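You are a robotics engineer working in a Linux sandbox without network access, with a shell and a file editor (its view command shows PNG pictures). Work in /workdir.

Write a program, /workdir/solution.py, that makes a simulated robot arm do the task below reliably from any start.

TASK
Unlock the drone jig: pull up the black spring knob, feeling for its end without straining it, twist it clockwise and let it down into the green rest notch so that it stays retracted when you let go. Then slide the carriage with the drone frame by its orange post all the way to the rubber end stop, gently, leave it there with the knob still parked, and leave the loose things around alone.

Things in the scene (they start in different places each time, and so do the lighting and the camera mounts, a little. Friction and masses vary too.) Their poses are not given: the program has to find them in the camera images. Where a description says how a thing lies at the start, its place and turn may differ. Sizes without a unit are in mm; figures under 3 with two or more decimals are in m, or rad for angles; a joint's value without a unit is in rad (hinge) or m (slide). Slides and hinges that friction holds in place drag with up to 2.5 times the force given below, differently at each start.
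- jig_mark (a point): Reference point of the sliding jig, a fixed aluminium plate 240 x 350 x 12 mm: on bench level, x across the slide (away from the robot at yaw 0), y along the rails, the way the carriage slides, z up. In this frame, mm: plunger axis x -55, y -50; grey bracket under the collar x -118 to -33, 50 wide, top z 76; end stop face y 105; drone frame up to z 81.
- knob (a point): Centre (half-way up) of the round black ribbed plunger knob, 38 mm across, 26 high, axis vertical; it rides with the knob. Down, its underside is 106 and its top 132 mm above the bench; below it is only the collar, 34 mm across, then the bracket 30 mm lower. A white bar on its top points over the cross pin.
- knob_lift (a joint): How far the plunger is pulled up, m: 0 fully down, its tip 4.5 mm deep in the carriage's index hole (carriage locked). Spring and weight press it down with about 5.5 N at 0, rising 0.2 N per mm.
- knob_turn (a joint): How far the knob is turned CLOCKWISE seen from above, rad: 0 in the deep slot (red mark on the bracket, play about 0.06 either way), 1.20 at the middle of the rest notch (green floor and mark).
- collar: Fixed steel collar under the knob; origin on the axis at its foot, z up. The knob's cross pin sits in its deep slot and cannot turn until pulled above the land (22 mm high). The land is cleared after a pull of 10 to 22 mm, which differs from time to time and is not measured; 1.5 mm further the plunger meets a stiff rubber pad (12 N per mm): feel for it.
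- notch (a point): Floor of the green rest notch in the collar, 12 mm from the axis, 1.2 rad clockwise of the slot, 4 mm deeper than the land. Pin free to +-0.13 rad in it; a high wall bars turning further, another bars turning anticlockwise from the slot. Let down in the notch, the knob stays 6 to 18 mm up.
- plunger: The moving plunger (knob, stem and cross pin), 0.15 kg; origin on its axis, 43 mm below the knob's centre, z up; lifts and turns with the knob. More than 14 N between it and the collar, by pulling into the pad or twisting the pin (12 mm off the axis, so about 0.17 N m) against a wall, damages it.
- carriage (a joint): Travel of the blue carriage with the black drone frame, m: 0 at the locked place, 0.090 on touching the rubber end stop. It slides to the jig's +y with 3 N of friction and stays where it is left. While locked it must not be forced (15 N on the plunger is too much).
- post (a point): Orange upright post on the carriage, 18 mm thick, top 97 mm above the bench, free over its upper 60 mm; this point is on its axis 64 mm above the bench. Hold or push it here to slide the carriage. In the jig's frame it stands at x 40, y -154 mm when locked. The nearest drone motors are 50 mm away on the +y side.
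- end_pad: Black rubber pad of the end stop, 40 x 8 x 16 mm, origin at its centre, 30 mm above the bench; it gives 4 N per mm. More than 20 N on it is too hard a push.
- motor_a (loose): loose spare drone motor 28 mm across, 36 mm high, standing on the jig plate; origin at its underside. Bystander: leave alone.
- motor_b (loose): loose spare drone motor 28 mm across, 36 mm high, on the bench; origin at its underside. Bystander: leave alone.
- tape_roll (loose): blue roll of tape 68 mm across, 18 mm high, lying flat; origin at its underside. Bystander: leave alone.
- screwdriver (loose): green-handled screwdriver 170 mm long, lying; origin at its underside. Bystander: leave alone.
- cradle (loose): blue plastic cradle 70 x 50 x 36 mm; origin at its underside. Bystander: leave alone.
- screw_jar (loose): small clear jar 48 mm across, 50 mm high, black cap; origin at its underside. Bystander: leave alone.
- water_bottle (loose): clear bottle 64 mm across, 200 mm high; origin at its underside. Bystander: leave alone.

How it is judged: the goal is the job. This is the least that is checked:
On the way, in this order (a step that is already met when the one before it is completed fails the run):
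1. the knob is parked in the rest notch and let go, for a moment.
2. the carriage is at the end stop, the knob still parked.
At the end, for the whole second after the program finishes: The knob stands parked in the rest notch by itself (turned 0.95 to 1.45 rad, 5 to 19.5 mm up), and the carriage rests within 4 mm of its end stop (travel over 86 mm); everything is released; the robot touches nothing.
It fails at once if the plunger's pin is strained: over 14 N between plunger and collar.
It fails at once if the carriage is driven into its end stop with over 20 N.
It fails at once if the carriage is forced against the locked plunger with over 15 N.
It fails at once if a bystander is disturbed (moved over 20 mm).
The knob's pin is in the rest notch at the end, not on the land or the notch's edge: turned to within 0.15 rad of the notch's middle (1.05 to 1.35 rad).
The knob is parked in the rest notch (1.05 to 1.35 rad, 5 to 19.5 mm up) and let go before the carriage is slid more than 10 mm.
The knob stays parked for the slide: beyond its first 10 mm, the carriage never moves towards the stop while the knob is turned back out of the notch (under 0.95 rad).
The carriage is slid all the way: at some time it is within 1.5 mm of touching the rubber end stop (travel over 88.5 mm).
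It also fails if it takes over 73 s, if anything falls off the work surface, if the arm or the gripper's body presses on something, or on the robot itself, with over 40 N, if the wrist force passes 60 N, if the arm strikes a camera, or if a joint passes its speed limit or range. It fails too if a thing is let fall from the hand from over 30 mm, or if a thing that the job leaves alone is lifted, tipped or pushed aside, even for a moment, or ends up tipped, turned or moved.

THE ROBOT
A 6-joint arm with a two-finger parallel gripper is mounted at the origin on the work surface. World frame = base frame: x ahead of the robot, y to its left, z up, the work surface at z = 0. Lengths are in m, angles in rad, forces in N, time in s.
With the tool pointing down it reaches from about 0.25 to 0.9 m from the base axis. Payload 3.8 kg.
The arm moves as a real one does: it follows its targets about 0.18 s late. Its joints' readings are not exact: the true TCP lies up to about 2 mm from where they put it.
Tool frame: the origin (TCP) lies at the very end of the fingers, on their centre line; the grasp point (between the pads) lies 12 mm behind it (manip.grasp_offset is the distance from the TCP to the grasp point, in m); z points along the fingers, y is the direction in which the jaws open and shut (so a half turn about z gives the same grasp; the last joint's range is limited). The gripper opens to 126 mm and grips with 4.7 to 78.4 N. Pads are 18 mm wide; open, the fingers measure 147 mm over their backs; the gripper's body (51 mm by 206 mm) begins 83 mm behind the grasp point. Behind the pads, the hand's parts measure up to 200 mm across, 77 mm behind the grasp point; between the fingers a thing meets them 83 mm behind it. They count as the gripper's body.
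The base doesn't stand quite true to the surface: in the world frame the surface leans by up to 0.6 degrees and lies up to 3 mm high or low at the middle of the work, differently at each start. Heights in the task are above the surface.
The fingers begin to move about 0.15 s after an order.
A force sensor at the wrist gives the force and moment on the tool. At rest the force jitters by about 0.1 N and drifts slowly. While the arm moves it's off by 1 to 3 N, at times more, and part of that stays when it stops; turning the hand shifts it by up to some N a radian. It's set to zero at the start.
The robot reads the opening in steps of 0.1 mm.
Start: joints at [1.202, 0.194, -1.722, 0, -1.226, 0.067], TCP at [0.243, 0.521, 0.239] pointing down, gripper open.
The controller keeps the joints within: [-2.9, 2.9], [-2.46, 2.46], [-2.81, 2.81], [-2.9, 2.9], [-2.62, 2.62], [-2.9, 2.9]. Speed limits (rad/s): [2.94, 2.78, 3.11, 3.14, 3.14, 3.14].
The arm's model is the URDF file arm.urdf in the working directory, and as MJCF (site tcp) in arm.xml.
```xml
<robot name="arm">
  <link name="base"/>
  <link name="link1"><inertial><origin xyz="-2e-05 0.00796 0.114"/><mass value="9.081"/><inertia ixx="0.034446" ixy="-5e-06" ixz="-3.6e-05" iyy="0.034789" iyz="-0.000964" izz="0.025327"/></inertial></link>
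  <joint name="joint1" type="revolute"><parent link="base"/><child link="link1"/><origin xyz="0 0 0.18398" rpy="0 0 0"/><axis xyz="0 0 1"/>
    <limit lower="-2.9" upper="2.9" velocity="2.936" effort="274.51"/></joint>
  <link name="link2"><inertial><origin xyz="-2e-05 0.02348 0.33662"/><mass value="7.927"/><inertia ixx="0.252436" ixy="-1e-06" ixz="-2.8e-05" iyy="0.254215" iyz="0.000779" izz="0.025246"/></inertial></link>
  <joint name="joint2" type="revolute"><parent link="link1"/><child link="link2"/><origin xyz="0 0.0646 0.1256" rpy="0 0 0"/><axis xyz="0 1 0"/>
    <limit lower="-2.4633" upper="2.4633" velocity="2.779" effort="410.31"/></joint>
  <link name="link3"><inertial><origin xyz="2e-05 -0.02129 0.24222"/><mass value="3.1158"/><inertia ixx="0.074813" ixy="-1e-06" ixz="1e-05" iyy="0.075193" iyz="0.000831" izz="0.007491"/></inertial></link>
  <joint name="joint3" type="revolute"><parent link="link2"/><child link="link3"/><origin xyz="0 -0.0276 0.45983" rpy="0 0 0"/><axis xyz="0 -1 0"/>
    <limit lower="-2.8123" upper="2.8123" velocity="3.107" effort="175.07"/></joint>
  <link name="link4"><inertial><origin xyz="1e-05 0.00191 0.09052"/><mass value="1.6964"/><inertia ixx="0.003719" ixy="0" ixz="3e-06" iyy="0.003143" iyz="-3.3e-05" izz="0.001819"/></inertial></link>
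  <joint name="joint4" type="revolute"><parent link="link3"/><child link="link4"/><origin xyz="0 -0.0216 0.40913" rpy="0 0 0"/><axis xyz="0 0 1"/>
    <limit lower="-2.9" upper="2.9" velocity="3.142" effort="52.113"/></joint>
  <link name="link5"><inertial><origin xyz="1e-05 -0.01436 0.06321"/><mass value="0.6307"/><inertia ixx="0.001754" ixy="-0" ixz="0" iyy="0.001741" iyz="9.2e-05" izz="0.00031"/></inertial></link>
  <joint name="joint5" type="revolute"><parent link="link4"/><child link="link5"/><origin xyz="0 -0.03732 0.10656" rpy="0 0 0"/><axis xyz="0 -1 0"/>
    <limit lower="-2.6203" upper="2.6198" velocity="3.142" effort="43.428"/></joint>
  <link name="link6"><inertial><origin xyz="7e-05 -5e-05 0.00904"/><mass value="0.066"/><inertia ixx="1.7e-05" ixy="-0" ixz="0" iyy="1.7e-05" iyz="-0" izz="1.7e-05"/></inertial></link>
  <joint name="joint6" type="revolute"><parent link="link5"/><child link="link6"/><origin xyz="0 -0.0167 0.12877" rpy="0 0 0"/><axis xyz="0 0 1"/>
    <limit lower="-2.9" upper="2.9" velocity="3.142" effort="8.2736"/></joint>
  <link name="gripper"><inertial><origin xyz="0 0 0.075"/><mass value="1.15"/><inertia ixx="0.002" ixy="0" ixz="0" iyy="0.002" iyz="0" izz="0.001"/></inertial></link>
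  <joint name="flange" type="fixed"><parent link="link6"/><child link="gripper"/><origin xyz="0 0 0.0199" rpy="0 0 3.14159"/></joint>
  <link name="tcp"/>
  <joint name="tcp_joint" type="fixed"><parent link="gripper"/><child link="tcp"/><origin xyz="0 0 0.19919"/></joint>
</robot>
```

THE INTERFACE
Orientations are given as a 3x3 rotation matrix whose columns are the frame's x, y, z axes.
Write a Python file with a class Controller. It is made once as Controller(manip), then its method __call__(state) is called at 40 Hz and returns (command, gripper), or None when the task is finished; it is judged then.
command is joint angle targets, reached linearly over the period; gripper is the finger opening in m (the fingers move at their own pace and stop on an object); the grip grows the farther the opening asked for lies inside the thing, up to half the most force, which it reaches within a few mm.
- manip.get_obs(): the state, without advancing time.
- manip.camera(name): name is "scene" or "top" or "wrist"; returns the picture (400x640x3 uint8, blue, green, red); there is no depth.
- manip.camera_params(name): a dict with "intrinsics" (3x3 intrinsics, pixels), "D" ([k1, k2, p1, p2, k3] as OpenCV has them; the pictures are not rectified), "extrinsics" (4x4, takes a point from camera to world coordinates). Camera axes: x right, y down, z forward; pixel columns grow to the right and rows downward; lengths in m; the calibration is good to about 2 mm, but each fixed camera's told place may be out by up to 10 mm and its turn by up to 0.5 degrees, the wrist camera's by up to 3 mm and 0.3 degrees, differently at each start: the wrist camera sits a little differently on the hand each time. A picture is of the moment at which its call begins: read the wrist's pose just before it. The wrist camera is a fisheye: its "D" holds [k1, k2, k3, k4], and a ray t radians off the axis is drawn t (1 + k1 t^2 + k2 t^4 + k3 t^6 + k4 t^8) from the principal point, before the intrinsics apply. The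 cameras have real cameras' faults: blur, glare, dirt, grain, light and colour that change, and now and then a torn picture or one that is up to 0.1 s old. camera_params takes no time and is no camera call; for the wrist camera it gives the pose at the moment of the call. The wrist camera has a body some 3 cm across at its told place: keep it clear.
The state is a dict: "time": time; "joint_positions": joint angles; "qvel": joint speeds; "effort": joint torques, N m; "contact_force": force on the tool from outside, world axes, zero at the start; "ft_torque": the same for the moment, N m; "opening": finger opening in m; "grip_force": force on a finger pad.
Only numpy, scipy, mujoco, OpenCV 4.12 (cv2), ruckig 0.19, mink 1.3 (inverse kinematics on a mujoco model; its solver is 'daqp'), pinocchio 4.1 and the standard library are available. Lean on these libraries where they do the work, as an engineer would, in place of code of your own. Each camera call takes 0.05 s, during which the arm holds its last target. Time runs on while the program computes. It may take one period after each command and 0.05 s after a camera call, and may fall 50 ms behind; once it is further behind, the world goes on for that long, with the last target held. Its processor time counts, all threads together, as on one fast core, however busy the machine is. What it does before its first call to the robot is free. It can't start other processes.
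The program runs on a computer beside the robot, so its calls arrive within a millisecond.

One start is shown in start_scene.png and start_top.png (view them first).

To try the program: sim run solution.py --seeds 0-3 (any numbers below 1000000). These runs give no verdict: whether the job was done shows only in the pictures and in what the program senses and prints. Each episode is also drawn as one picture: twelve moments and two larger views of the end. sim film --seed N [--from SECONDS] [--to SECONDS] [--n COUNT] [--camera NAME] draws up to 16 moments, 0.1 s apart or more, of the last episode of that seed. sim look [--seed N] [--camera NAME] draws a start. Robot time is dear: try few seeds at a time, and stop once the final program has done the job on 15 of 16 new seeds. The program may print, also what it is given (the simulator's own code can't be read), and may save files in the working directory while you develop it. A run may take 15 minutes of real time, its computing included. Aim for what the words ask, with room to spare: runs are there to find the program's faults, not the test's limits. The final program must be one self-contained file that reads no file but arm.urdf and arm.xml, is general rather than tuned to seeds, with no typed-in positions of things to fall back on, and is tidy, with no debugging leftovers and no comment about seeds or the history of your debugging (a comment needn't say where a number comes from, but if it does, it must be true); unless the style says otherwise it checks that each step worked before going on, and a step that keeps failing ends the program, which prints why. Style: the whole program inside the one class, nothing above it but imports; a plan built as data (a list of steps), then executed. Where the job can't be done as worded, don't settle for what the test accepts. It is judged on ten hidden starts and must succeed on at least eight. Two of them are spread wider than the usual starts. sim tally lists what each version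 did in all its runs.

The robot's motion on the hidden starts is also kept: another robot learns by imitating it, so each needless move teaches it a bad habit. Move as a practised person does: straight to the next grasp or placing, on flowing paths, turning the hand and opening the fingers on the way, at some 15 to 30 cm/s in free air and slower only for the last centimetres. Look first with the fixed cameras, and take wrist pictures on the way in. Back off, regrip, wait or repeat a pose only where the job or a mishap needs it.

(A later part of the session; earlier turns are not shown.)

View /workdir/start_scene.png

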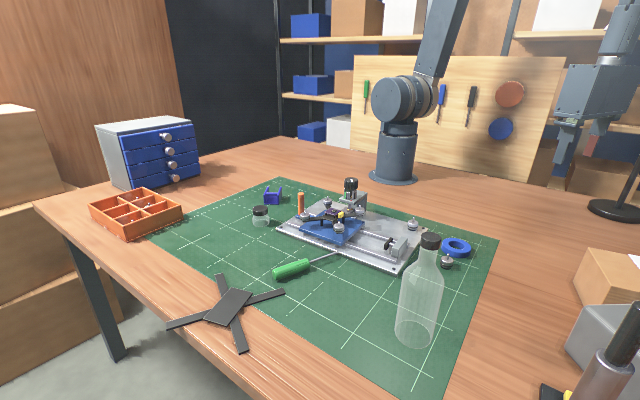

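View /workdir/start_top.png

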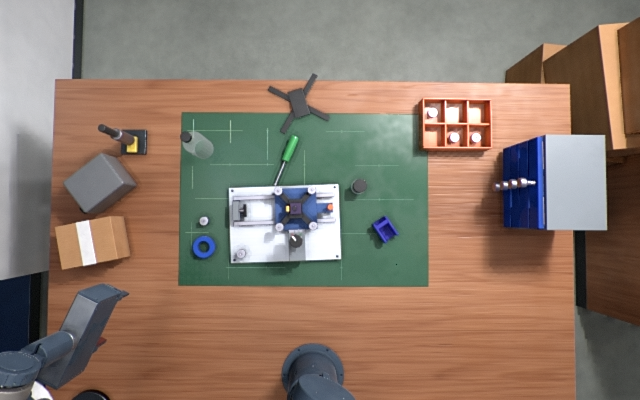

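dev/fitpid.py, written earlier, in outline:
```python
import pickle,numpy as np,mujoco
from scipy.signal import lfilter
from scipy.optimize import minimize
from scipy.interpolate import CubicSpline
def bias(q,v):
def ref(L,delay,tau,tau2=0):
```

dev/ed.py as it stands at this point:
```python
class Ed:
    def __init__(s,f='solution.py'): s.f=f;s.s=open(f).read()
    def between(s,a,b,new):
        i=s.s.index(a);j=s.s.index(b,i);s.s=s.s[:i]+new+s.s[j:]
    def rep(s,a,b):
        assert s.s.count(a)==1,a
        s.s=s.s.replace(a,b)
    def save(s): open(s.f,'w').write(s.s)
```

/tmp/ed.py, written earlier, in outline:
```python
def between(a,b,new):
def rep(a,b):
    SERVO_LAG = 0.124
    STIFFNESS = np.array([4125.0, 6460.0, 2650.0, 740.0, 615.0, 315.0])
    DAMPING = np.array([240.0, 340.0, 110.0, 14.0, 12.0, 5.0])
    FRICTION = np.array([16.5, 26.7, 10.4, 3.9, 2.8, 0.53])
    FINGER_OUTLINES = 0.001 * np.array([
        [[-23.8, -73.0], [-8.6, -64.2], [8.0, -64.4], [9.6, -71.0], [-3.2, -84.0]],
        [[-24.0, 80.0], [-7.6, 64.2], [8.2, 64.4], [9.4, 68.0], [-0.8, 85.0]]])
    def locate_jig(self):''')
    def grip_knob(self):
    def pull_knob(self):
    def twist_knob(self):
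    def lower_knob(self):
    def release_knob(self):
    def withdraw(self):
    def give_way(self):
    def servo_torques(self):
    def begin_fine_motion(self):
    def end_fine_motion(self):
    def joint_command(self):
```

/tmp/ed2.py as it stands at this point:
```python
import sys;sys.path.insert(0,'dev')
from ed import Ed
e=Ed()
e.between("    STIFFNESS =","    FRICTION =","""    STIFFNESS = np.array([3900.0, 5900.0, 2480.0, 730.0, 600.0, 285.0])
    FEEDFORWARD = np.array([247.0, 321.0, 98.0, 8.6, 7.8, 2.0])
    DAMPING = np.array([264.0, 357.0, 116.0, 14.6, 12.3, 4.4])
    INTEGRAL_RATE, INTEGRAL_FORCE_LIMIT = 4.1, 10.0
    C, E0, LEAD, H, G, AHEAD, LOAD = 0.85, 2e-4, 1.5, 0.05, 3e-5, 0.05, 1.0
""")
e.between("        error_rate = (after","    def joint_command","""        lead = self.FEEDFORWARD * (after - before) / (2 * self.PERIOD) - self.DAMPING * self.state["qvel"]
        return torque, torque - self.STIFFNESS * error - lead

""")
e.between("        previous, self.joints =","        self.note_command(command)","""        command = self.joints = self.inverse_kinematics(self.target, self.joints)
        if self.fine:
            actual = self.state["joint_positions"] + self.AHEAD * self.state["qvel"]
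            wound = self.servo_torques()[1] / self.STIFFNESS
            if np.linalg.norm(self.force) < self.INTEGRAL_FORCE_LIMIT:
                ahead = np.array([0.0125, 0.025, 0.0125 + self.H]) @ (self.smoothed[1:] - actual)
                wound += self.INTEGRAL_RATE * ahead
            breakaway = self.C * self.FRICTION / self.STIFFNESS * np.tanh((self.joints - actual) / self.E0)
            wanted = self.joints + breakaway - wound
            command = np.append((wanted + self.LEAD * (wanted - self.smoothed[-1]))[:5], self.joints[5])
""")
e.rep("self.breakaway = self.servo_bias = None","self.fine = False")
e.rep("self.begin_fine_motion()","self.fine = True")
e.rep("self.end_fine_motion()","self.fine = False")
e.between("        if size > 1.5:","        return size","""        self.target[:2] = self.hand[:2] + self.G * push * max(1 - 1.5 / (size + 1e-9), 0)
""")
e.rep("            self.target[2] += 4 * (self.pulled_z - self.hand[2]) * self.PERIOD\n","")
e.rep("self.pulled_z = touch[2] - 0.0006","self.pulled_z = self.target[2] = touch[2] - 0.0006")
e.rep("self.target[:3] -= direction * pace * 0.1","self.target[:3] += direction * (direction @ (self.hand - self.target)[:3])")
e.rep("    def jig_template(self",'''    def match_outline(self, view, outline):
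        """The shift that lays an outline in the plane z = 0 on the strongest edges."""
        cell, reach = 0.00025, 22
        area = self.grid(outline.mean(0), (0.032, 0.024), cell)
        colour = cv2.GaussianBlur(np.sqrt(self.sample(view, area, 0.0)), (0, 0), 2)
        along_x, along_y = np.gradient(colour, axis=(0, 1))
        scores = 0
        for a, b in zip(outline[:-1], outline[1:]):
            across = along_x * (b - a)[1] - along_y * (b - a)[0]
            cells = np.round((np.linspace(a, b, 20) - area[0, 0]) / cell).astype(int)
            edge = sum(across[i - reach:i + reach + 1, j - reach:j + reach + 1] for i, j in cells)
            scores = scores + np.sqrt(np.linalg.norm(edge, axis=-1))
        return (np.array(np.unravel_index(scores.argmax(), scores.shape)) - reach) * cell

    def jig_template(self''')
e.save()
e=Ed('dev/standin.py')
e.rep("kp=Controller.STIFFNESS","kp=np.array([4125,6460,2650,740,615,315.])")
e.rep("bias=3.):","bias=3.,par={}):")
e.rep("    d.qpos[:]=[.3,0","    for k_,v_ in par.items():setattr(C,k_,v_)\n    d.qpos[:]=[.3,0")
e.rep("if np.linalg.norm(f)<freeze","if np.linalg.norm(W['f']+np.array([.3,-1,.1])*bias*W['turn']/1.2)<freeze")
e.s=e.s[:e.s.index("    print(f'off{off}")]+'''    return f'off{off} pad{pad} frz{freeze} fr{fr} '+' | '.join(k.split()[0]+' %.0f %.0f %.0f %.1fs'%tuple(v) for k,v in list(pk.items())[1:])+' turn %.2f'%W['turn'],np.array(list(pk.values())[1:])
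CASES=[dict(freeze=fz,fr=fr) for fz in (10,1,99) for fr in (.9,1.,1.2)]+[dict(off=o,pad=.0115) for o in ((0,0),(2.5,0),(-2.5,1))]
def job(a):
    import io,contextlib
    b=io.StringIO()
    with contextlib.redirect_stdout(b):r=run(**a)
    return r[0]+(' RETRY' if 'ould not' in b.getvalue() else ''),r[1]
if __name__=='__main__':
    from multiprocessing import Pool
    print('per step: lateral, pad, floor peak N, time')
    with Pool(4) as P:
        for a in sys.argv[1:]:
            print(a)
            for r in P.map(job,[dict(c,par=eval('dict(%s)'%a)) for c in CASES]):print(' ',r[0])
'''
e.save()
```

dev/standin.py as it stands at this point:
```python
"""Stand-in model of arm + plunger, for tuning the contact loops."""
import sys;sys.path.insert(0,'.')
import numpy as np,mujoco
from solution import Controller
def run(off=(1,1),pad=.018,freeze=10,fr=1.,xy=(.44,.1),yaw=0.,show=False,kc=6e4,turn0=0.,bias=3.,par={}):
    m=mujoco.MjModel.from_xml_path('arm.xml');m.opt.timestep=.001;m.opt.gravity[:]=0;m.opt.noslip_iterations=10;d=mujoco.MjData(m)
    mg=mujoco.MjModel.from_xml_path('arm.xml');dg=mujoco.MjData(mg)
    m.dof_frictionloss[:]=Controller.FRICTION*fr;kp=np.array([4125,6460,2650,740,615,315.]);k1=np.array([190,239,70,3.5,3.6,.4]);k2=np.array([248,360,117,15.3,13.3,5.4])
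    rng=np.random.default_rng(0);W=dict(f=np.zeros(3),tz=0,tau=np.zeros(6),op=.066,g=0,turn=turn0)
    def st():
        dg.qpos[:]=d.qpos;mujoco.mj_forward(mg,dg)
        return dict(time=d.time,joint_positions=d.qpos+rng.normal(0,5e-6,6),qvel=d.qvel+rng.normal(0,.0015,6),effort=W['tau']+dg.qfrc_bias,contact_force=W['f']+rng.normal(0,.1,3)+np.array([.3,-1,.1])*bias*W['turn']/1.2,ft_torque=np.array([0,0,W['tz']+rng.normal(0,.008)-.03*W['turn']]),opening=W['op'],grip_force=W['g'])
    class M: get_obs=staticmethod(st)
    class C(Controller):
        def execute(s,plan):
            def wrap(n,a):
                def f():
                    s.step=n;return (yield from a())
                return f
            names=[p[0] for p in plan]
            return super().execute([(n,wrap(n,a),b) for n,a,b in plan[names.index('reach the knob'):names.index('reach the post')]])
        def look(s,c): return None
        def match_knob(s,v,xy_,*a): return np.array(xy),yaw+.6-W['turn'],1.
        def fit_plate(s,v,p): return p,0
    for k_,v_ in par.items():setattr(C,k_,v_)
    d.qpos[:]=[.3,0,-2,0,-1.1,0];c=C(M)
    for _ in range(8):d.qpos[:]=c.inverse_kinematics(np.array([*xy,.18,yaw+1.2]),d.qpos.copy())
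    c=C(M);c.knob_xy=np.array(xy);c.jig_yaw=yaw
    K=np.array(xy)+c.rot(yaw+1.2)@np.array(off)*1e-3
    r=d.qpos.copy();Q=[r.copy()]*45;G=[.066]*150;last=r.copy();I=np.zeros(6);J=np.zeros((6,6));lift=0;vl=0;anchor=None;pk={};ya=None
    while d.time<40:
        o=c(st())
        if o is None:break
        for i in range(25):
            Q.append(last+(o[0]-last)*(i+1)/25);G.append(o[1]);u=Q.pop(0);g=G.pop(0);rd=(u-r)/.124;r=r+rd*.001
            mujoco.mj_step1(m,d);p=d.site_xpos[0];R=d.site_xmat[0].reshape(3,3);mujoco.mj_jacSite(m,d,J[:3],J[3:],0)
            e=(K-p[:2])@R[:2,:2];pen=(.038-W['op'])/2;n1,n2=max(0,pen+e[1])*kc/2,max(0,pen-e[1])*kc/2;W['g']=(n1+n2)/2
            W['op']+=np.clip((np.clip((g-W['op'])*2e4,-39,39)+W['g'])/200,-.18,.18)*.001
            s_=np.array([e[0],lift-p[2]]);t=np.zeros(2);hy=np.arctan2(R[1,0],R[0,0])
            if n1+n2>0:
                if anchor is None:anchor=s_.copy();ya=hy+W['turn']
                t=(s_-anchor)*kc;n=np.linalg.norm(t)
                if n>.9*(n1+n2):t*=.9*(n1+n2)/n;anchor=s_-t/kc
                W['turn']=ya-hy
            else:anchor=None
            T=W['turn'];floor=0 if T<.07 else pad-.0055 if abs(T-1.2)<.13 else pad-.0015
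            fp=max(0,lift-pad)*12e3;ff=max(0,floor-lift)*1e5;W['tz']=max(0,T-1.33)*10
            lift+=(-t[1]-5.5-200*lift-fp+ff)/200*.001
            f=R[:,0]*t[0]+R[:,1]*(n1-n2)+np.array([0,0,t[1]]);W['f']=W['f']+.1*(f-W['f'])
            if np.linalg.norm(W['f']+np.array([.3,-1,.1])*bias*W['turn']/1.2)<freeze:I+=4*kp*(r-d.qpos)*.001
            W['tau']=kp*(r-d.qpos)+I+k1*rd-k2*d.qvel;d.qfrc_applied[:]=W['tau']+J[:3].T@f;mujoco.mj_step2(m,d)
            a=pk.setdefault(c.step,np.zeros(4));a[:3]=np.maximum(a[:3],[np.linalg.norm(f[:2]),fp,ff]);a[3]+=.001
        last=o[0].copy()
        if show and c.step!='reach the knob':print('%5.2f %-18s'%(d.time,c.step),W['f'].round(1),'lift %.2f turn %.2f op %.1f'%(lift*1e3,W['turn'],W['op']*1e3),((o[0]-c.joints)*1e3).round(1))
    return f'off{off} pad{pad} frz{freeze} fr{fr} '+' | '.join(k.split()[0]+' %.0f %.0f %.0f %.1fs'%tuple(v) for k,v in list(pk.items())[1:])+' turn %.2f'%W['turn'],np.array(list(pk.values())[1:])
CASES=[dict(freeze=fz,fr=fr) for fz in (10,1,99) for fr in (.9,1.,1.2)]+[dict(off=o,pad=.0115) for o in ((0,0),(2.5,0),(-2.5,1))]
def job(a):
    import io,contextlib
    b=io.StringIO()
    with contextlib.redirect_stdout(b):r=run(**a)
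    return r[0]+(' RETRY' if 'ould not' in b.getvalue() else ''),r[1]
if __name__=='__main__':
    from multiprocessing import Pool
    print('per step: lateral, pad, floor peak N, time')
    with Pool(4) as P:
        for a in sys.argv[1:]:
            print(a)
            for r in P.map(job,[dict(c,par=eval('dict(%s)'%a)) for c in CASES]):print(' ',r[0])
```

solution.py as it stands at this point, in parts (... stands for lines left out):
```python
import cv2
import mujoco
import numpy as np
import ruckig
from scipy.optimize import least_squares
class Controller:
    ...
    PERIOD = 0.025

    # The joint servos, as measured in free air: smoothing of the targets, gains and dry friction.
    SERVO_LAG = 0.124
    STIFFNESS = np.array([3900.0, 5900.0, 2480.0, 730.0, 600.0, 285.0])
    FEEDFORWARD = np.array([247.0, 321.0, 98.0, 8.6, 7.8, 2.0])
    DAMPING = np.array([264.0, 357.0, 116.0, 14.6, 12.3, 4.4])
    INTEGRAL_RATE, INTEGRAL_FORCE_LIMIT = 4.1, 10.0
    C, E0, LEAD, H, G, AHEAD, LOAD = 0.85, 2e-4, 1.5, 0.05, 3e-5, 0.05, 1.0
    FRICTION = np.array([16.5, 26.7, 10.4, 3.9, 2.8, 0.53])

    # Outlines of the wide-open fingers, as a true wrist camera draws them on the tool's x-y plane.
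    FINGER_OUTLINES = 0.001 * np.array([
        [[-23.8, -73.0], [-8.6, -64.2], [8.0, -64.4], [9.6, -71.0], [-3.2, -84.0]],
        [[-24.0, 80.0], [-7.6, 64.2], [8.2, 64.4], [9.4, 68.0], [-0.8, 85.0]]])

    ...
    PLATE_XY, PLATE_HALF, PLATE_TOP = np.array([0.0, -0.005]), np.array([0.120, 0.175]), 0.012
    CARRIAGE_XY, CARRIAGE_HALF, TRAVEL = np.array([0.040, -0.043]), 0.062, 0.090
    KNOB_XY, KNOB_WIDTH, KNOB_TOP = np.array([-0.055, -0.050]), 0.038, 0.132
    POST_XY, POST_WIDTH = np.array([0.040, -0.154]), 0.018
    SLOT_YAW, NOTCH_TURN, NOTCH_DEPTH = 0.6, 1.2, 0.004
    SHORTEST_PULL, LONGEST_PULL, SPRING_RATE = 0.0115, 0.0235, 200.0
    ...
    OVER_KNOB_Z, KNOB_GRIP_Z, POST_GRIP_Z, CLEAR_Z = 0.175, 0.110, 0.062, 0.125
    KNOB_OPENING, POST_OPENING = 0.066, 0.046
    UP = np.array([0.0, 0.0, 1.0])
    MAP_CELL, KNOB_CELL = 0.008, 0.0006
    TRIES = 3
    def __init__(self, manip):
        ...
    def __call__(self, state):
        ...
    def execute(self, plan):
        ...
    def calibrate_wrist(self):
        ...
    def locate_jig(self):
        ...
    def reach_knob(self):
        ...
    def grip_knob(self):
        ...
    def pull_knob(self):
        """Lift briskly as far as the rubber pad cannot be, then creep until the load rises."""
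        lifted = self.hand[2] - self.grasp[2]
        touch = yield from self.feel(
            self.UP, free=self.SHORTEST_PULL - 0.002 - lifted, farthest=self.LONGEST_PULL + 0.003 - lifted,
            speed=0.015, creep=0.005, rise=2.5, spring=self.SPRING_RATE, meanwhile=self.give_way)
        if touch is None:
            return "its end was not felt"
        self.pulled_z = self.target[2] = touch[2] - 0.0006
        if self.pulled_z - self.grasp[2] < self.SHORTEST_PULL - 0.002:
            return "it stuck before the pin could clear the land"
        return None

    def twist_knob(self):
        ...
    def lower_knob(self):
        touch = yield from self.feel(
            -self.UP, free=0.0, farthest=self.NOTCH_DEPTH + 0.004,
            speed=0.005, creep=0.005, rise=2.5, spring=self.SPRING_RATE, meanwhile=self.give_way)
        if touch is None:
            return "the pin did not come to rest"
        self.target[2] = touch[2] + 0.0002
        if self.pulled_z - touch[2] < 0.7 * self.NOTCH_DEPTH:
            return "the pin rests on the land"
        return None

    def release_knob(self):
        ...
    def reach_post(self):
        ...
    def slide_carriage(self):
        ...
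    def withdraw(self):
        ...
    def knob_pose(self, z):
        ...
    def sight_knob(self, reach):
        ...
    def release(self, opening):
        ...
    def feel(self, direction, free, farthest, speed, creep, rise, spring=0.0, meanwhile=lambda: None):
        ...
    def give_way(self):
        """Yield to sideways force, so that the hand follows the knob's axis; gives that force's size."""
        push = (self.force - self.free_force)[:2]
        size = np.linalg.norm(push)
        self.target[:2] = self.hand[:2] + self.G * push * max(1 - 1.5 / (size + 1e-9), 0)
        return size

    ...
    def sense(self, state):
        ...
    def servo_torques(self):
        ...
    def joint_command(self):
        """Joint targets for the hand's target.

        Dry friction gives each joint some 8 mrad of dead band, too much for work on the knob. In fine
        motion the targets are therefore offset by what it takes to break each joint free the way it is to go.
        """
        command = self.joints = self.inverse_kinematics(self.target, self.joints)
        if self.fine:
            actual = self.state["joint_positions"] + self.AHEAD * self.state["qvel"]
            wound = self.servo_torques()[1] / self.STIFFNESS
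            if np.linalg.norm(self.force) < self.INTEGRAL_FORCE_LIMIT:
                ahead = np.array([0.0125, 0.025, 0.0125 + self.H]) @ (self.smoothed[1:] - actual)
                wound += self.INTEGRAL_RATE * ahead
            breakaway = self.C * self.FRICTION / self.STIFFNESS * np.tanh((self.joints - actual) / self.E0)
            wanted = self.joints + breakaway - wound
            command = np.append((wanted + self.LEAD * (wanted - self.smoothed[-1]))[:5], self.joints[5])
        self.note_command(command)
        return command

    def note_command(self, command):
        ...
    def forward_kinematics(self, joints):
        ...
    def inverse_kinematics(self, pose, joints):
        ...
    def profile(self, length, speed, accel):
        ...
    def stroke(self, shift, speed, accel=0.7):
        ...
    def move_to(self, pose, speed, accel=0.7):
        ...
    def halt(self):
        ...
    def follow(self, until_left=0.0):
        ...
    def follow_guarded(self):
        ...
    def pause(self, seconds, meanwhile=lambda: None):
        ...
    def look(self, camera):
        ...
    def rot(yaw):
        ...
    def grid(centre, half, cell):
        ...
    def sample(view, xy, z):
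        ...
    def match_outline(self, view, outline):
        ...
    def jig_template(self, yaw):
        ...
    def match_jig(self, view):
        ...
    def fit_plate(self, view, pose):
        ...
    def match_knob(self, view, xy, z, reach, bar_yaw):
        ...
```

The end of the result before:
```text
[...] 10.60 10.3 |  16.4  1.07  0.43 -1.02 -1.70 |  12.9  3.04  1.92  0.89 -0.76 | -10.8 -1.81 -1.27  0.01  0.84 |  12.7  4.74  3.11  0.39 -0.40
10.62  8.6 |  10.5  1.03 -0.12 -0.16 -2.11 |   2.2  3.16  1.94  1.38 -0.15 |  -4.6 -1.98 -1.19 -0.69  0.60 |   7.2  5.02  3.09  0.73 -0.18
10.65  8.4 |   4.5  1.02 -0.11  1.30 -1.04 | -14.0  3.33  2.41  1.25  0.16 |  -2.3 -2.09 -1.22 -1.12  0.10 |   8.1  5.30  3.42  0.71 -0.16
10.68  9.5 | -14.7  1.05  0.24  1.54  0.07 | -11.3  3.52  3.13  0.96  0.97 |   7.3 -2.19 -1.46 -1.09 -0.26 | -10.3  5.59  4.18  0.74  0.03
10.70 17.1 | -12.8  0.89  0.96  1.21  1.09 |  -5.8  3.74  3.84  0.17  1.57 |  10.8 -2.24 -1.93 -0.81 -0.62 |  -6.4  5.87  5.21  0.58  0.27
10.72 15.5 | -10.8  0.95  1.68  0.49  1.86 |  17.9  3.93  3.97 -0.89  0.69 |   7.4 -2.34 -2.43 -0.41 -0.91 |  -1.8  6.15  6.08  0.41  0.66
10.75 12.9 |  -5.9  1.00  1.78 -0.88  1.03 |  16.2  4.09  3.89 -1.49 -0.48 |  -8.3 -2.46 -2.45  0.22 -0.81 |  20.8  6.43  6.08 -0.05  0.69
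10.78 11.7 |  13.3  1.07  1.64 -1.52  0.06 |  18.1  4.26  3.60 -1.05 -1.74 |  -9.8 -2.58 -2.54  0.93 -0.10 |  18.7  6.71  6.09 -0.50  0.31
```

```bash
cd /workdir; cat > dev/fit3.py <<'E'
from fitpid import *
import sys;sys.path.insert(0,'.')
from solution import Controller as C
D,V,M,yaw=pickle.load(open('data/contact_a.pkl','rb'));D=D[(D[:,0]>2.3)&(D[:,0]<11.39)]
L=np.c_[D[:,0]-D[0,0],D[:,17:23],D[:,29:35]];E=D[:,35:41];Fn=np.linalg.norm(D[:,9:12],axis=1)
k=np.where(D[:,0]>3.6)[0][:-2]
def fit(p,show=False):
    t,r=ref(L,*p);S=CubicSpline(L[:,0],L[:,7:13]);q=S(t);i=np.searchsorted(t,L[k,0]-1e-5);tot=0
    rd=np.gradient(r,.001,axis=0);I=np.cumsum(r-q,0)*.001;v=S(t,1);f=(Fn[k][1:]+Fn[k][:-1])/2
    for j in (0,1,2,4):
        dI=np.diff(I[i,j])
        A=np.c_[np.diff(np.c_[(r-q)[i,j],rd[i,j],-v[i,j]],axis=0),dI*(f<4),dI*(f>=4)*(f<9.5),dI*(f>=9.5)*(f<11),dI*(f>=11)];y=np.diff(E[k,j])
        x=np.linalg.lstsq(A,y,rcond=None)[0];e=(A@x-y).std();tot+=e/y.std()
        if show:print(j,x,round(e,3),round(y.std(),3))
    return tot
for p0 in ([.045,.12],[.035,.12,.01]):
    r=minimize(fit,p0,method='Nelder-Mead');print(r.x);fit(r.x,True)
# dynamics: torque against acceleration and friction while sliding
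S=CubicSpline(L[:,0],L[:,7:13]);v=S(L[k,0],1);a=S(L[k,0],2);J=np.zeros((6,6));X=[];Ms=[]
for n,aa in zip(k,a):
    bias(L[n,7:13],0);mujoco.mj_jacSite(m,d,J[:3],J[3:],0);X.append(J[:3].T@(D[n,9:12]-(np.array([1,-.4,0]) if D[n,0]<9 else np.array([2,-3.3,0]))));o=np.zeros(6);mujoco.mj_mulM(m,d,o,aa);Ms.append(o)
X=np.array(X);Ms=np.array(Ms)
for j in (0,1,2,4):
    s=abs(v[:,j])>.004;A=np.c_[Ms[:,j],np.sign(v[:,j]),v[:,j],-X[:,j],np.ones(len(k))][s];x=np.linalg.lstsq(A,E[k,j][s],rcond=None)[0];print(j,s.sum(),x,(A@x-E[k,j][s]).std())
E
python dev/fit3.py
```

```text
[0.038 0.08 ]
0 [ 5237.684    47.31    365.389  5510.502  2911.928 -1811.913 -2764.569] 0.972 8.435
1 [ 6857.522    57.197   435.543  6831.993  3470.688  1056.014 -3761.714] 1.515 15.036
2 [2317.7     13.318   68.136 3806.782 5042.56  3636.705 3564.228] 0.399 3.204
4 [ 358.403   -0.461   10.984 4147.038 1736.617 2257.373 1759.923] 0.098 0.529
[0.034 0.062 0.062]
0 [ 3698.812   286.957   333.779 12979.136  3996.918  4639.986  1577.224] 0.946 8.435
1 [ 5151.726   373.661   377.472 18993.05  15482.732 13925.099   738.526] 1.298 15.036
2 [2242.869  121.339   64.1   8987.504 7254.619 7041.589 7473.595] 0.368 3.204
4 [ 543.564   13.368   16.463 2934.815 2007.836 2160.293  755.316] 0.07 0.529
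0 89 [  0.379  10.192 526.052  -1.645  -0.228] 3.3505049389663206
1 264 [ 0.638 26.938 39.459  0.324 -2.3  ] 4.518249305157491
2 121 [  0.08    7.491 230.442   1.054   0.376] 3.727116554242808
4 187 [ 0.356  1.738 39.291  0.763 -0.619] 0.8434659989502085
```

```bash
cd /workdir; cat > /tmp/ed4.py <<'E'
import sys;sys.path.insert(0,'dev')
from ed import Ed
e=Ed()
e.between("    INTEGRAL_RATE,","    FRICTION =","""    C, E0, DZ, LEAD, H, G, RAMP, WF, ANCH, BACK = 0.85, 2e-4, 0, 1.5, 0.4, 3e-5, 1.0, 1.0, 1.0, 6e-4
""")
e.between("            actual = self.state[","        self.note_command(command)","""            actual = self.state["joint_positions"]
            error = self.joints - actual
            need = self.C * np.sign(error) * np.clip((abs(error) - self.DZ) / self.E0, 0, 1)
            self.breakaway *= self.breakaway * error > 0
            self.breakaway += self.RAMP * (need - self.breakaway)
            self.wound += self.WF * (self.servo_torques()[1] - self.wound)
            wanted = self.joints + (self.breakaway * self.FRICTION - self.wound) / self.STIFFNESS
            wanted -= self.H * (self.smoothed[-1] - actual)
            command = np.append((wanted + self.LEAD * (wanted - self.smoothed[-1]))[:5], self.joints[5])
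        else:
            self.breakaway, self.wound = np.zeros(6), self.servo_torques()[1]
""")
e.rep("self.target[:2] = self.hand[:2] + self.G * push * max(1 - 1.5 / (size + 1e-9), 0)","self.target[:2] += self.ANCH * (self.hand[:2] + self.G * push * max(1 - 1.5 / (size + 1e-9), 0) - self.target[:2])")
e.rep("touch[2] - 0.0006","touch[2] - self.BACK")
e.rep("speed=0.005, creep=0.005, rise=2.5","speed=0.004, creep=0.004, rise=2.5")
e.save()
e=Ed('dev/standin.py')
e.rep("par={}):","par={},inertia=1.,delay=34,ki=4.):")
e.rep("kp=np.array([4125,6460,2650,740,615,315.]);k1=np.array([190,239,70,3.5,3.6,.4]);k2=np.array([248,360,117,15.3,13.3,5.4])","kp=np.array([3700,5300,2280,680,550,290.]);k1=np.array([287,374,121,15,13.4,4.4]);k2=k1;m.dof_armature[:]*=inertia")
e.rep("Q=[r.copy()]*45","r1=r.copy();Q=[r.copy()]*delay;U=[];Z=[]")
e.rep("rd=(u-r)/.124;","r1=r1+(u-r1)/.062*.001;rd=(r1-r)/.062;")
e.between("            if np.linalg.norm(W['f']","            W['tau']=","            I+=ki*kp*(r-d.qpos)*.001*(abs(J[:3].T@f)<freeze*Controller.FRICTION)\n")
e.rep("lift+=(-t[1]-5.5-200*lift-fp+ff)/200*.001","lift+=(-t[1]-5.5-200*lift-fp+ff)/110*.001")
e.rep("        last=o[0].copy()\n","        last=o[0].copy()\n        if c.fine:U.append(last[:5]-c.joints[:5]);Z.append(lift)\n")
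e.rep("' turn %.2f'%W['turn'],np.array(list(pk.values())[1:])","' jit %.0f zx %.1f'%(X:=(abs(np.diff(U,axis=0)).sum()*1e3,(abs(np.diff(Z)).sum()-pad-.0055)*1e3)),(np.array(list(pk.values())[1:]),X)")
e.between("CASES=","def job","""CASES=[dict(off=(1,.6),freeze=fz,fr=fr,pad=.013) for fz in (.15,0,9) for fr in (.8,1.15)]+[dict(off=o,pad=.0115,freeze=.15,inertia=i,delay=dl,yaw=y,xy=xy) for o,i,dl,y,xy in (((0,0),.6,34,0,(.44,.1)),((2.2,0),1,45,-.7,(.4,-.1)),((-2.2,.7),.6,34,.4,(.56,0)),((1.5,-.7),1.2,34,.3,(.5,.2)),((-1.5,0),.7,40,-.5,(.38,0)),((.6,.3),.8,34,-.5,(.43,.15)))]
""")
e.save()
E
python /tmp/ed4.py; export OMP_NUM_THREADS=1; python dev/standin.py "" "C=.7,DZ=1.5e-4,E0=3e-4,LEAD=.7,H=.25,RAMP=.3,WF=.5,G=5e-5,BACK=9e-4"
cat > dev/tune.py <<'E'
from standin import *
from multiprocessing import Pool
B=dict(C=(.4,.9),E0=(1e-4,1e-3),DZ=(0,5e-4),LEAD=(0,2),H=(0,.5),G=(1e-5,1.2e-4),RAMP=(.1,1),WF=(.15,1),ANCH=(.15,1),BACK=(4e-4,1.2e-3))
lo,hi=np.array(list(B.values())).T
def cost(r):
    a,(jit,zx)=r[1]
    if 'RETRY' in r[0] or len(a)<5:return 120
    return .6*a[:,0].max()+.3*a[2,0]+1.5*a[:,1].max()+a[2,2]+.4*a[:2,2].max()+1.5*a[3:,2].max()+jit/100+zx+a[:,3].sum()
if __name__=='__main__':
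    rng=np.random.default_rng(1);mu=np.full(len(B),.5);sd=np.full(len(B),.28)
    with Pool(4) as P:
        for g in range(10):
            X=np.clip(mu+sd*rng.normal(size=(36,len(B))),0,1);S=[]
            for x in X:
                c=[cost(r) for r in P.map(job,[dict(k,par=dict(zip(B,lo+x*(hi-lo)))) for k in CASES])];S.append(.6*np.mean(c)+.4*max(c))
            E=X[np.argsort(S)[:8]];mu=E.mean(0);sd=.5*sd+.5*E.std(0)+.01
            print(round(min(S),1),round(np.median(S),1),','.join('%s=%.3g'%kv for kv in zip(B,lo+mu*(hi-lo))),flush=True)
E
timeout 1500 python dev/tune.py
```

```text
per step: lateral, pad, floor peak N, time

  off(1, 0.6) pad0.013 frz0.15 fr0.8 grip 20 0 12 1.1s | pull 11 5 10 2.0s | twist 15 7 0 1.9s | let 13 0 21 1.6s | let 13 0 24 0.3s jit 5223 zx 7.8
  off(1, 0.6) pad0.013 frz0.15 fr1.15 grip 17 0 16 6.2s | pull 8 4 13 2.4s | twist 18 6 0 1.9s | let 16 0 6 1.9s | let 18 0 8 0.3s jit 1958 zx 2.0 RETRY
  off(1, 0.6) pad0.013 frz0 fr0.8 grip 10 0 12 1.0s | pull 5 4 6 2.2s | twist 12 5 0 1.9s | let 14 0 16 1.4s | let 14 0 14 0.3s jit 3454 zx 6.6
  off(1, 0.6) pad0.013 frz0 fr1.15 grip 16 0 17 7.7s jit 1389 zx -18.0 RETRY
  off(1, 0.6) pad0.013 frz9 fr0.8 grip 17 0 13 1.2s | pull 19 6 14 3.0s | twist 17 7 0 1.9s | let 15 7 0 0.6s jit 6074 zx 17.6 RETRY
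  off(1, 0.6) pad0.013 frz9 fr1.15 grip 17 0 17 3.6s | pull 7 4 13 2.2s | twist 11 6 0 1.9s | let 8 0 6 1.7s | let 8 0 8 0.3s jit 1542 zx 1.6 RETRY
  off(0, 0) pad0.0115 frz0.15 fr1.0 grip 8 0 8 0.9s | pull 5 4 8 1.9s | twist 13 5 0 1.9s | let 7 0 6 1.8s | let 10 0 8 0.3s jit 819 zx 1.6
  off(2.2, 0) pad0.0115 frz0.15 fr1.0 grip 11 0 16 0.9s | pull 25 4 22 1.7s | twist 27 5 0 1.9s | let 26 4 19 1.6s | let 27 0 30 0.3s jit 7074 zx 22.5
  off(-2.2, 0.7) pad0.0115 frz0.15 fr1.0 grip 13 0 13 1.0s | pull 4 4 5 1.9s | twist 13 5 0 1.9s | let 10 0 5 1.8s | let 11 0 7 0.3s jit 767 zx 2.7
  off(1.5, -0.7) pad0.0115 frz0.15 fr1.0 grip 16 0 11 1.0s | pull 17 5 11 1.9s | twist 18 7 0 1.9s | let 15 0 7 1.7s | let 16 0 12 0.3s jit 4406 zx 3.6
  off(-1.5, 0) pad0.0115 frz0.15 fr1.0 grip 19 0 10 1.0s | pull 19 5 6 2.9s | twist 18 7 0 1.9s | let 21 6 0 0.6s jit 5907 zx 16.8 RETRY
  off(0.6, 0.3) pad0.0115 frz0.15 fr1.0 grip 15 0 8 1.0s | pull 20 4 8 1.9s | twist 18 5 0 1.9s | let 14 0 22 1.6s | let 17 0 23 0.3s jit 4988 zx 9.0
C=.7,DZ=1.5e-4,E0=3e-4,LEAD=.7,H=.25,RAMP=.3,WF=.5,G=5e-5,BACK=9e-4
  off(1, 0.6) pad0.013 frz0.15 fr0.8 grip 16 0 16 1.1s | pull 4 4 6 2.1s | twist 10 6 0 1.9s | let 2 0 6 1.6s | let 2 0 10 0.3s jit 310 zx 1.6
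  off(1, 0.6) pad0.013 frz0.15 fr1.15 grip 21 0 18 6.3s | pull 9 4 17 3.9s | twist 5 5 0 1.9s | let 5 6 0 1.9s jit 846 zx -2.1 RETRY
  off(1, 0.6) pad0.013 frz0 fr0.8 grip 15 0 18 1.2s | pull 5 4 8 2.2s | twist 7 5 0 1.9s | let 6 0 7 1.7s | let 6 0 8 0.3s jit 233 zx 1.4
  off(1, 0.6) pad0.013 frz0 fr1.15 grip 22 0 18 7.7s jit 434 zx -17.9 RETRY
  off(1, 0.6) pad0.013 frz9 fr0.8 grip 16 0 17 1.1s | pull 5 4 6 2.0s | twist 12 6 0 1.9s | let 6 0 7 1.5s | let 6 0 9 0.3s jit 353 zx 1.8
  off(1, 0.6) pad0.013 frz9 fr1.15 grip 22 0 17 1.4s | pull 8 4 17 2.3s | twist 11 6 0 1.9s | let 10 0 6 1.8s | let 9 0 8 0.3s jit 306 zx 1.3
  off(0, 0) pad0.0115 frz0.15 fr1.0 grip 12 0 7 2.5s | pull 10 4 7 3.2s | twist 9 5 0 1.9s | let 6 4 0 1.0s jit 373 zx 0.1 RETRY
  off(2.2, 0) pad0.0115 frz0.15 fr1.0 grip 11 0 7 2.5s | pull 9 4 7 2.0s | twist 16 6 0 1.9s | let 14 0 7 1.7s | let 7 0 11 0.3s jit 291 zx 1.2
  off(-2.2, 0.7) pad0.0115 frz0.15 fr1.0 grip 14 0 16 1.2s | pull 11 5 10 3.6s | twist 14 6 0 1.9s | let 10 6 0 0.9s jit 365 zx 0.3 RETRY
  off(1.5, -0.7) pad0.0115 frz0.15 fr1.0 grip 16 0 11 1.1s | pull 6 4 11 2.0s | twist 14 5 0 1.9s | let 12 0 14 1.7s | let 11 0 14 0.3s jit 232 zx 1.2
  off(-1.5, 0) pad0.0115 frz0.15 fr1.0 grip 10 0 6 2.5s | pull 9 4 6 2.0s | twist 17 6 0 1.9s | let 12 0 6 1.8s | let 9 0 10 0.3s jit 279 zx 1.4
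  off(0.6, 0.3) pad0.0115 frz0.15 fr1.0 grip 16 0 7 1.1s | pull 8 4 7 3.2s | twist 7 5 0 1.9s | let 7 4 0 1.0s jit 351 zx -0.6 RETRY
62.3 95.3 C=0.708,E0=0.000604,DZ=0.000184,LEAD=1.15,H=0.184,G=6.78e-05,RAMP=0.442,WF=0.5,ANCH=0.457,BACK=0.000791
55.7 87.7 C=0.712,E0=0.000622,DZ=0.000254,LEAD=1.14,H=0.117,G=8e-05,RAMP=0.429,WF=0.626,ANCH=0.462,BACK=0.000772
58.2 87.1 C=0.654,E0=0.00073,DZ=0.000247,LEAD=1.2,H=0.165,G=8.94e-05,RAMP=0.464,WF=0.566,ANCH=0.407,BACK=0.000809
57.4 88.0 C=0.714,E0=0.000697,DZ=0.000266,LEAD=1.24,H=0.185,G=9.6e-05,RAMP=0.445,WF=0.543,ANCH=0.309,BACK=0.000905
57.1 84.5 C=0.707,E0=0.000579,DZ=0.000243,LEAD=1.19,H=0.153,G=8.93e-05,RAMP=0.377,WF=0.533,ANCH=0.306,BACK=0.000917
56.7 80.2 C=0.719,E0=0.000634,DZ=0.000259,LEAD=1.13,H=0.151,G=8.53e-05,RAMP=0.344,WF=0.519,ANCH=0.393,BACK=0.000932
55.3 73.7 C=0.668,E0=0.000643,DZ=0.000229,LEAD=1.04,H=0.125,G=8.06e-05,RAMP=0.338,WF=0.491,ANCH=0.328,BACK=0.00101
54.8 70.0 C=0.681,E0=0.000473,DZ=0.000254,LEAD=0.92,H=0.1,G=7.76e-05,RAMP=0.316,WF=0.504,ANCH=0.371,BACK=0.00101
57.3 65.9 C=0.686,E0=0.000475,DZ=0.000248,LEAD=1.08,H=0.101,G=7.43e-05,RAMP=0.317,WF=0.457,ANCH=0.398,BACK=0.000939
56.1 83.1 C=0.698,E0=0.000444,DZ=0.00025,LEAD=1.08,H=0.0606,G=7.03e-05,RAMP=0.301,WF=0.471,ANCH=0.325,BACK=0.000983
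```

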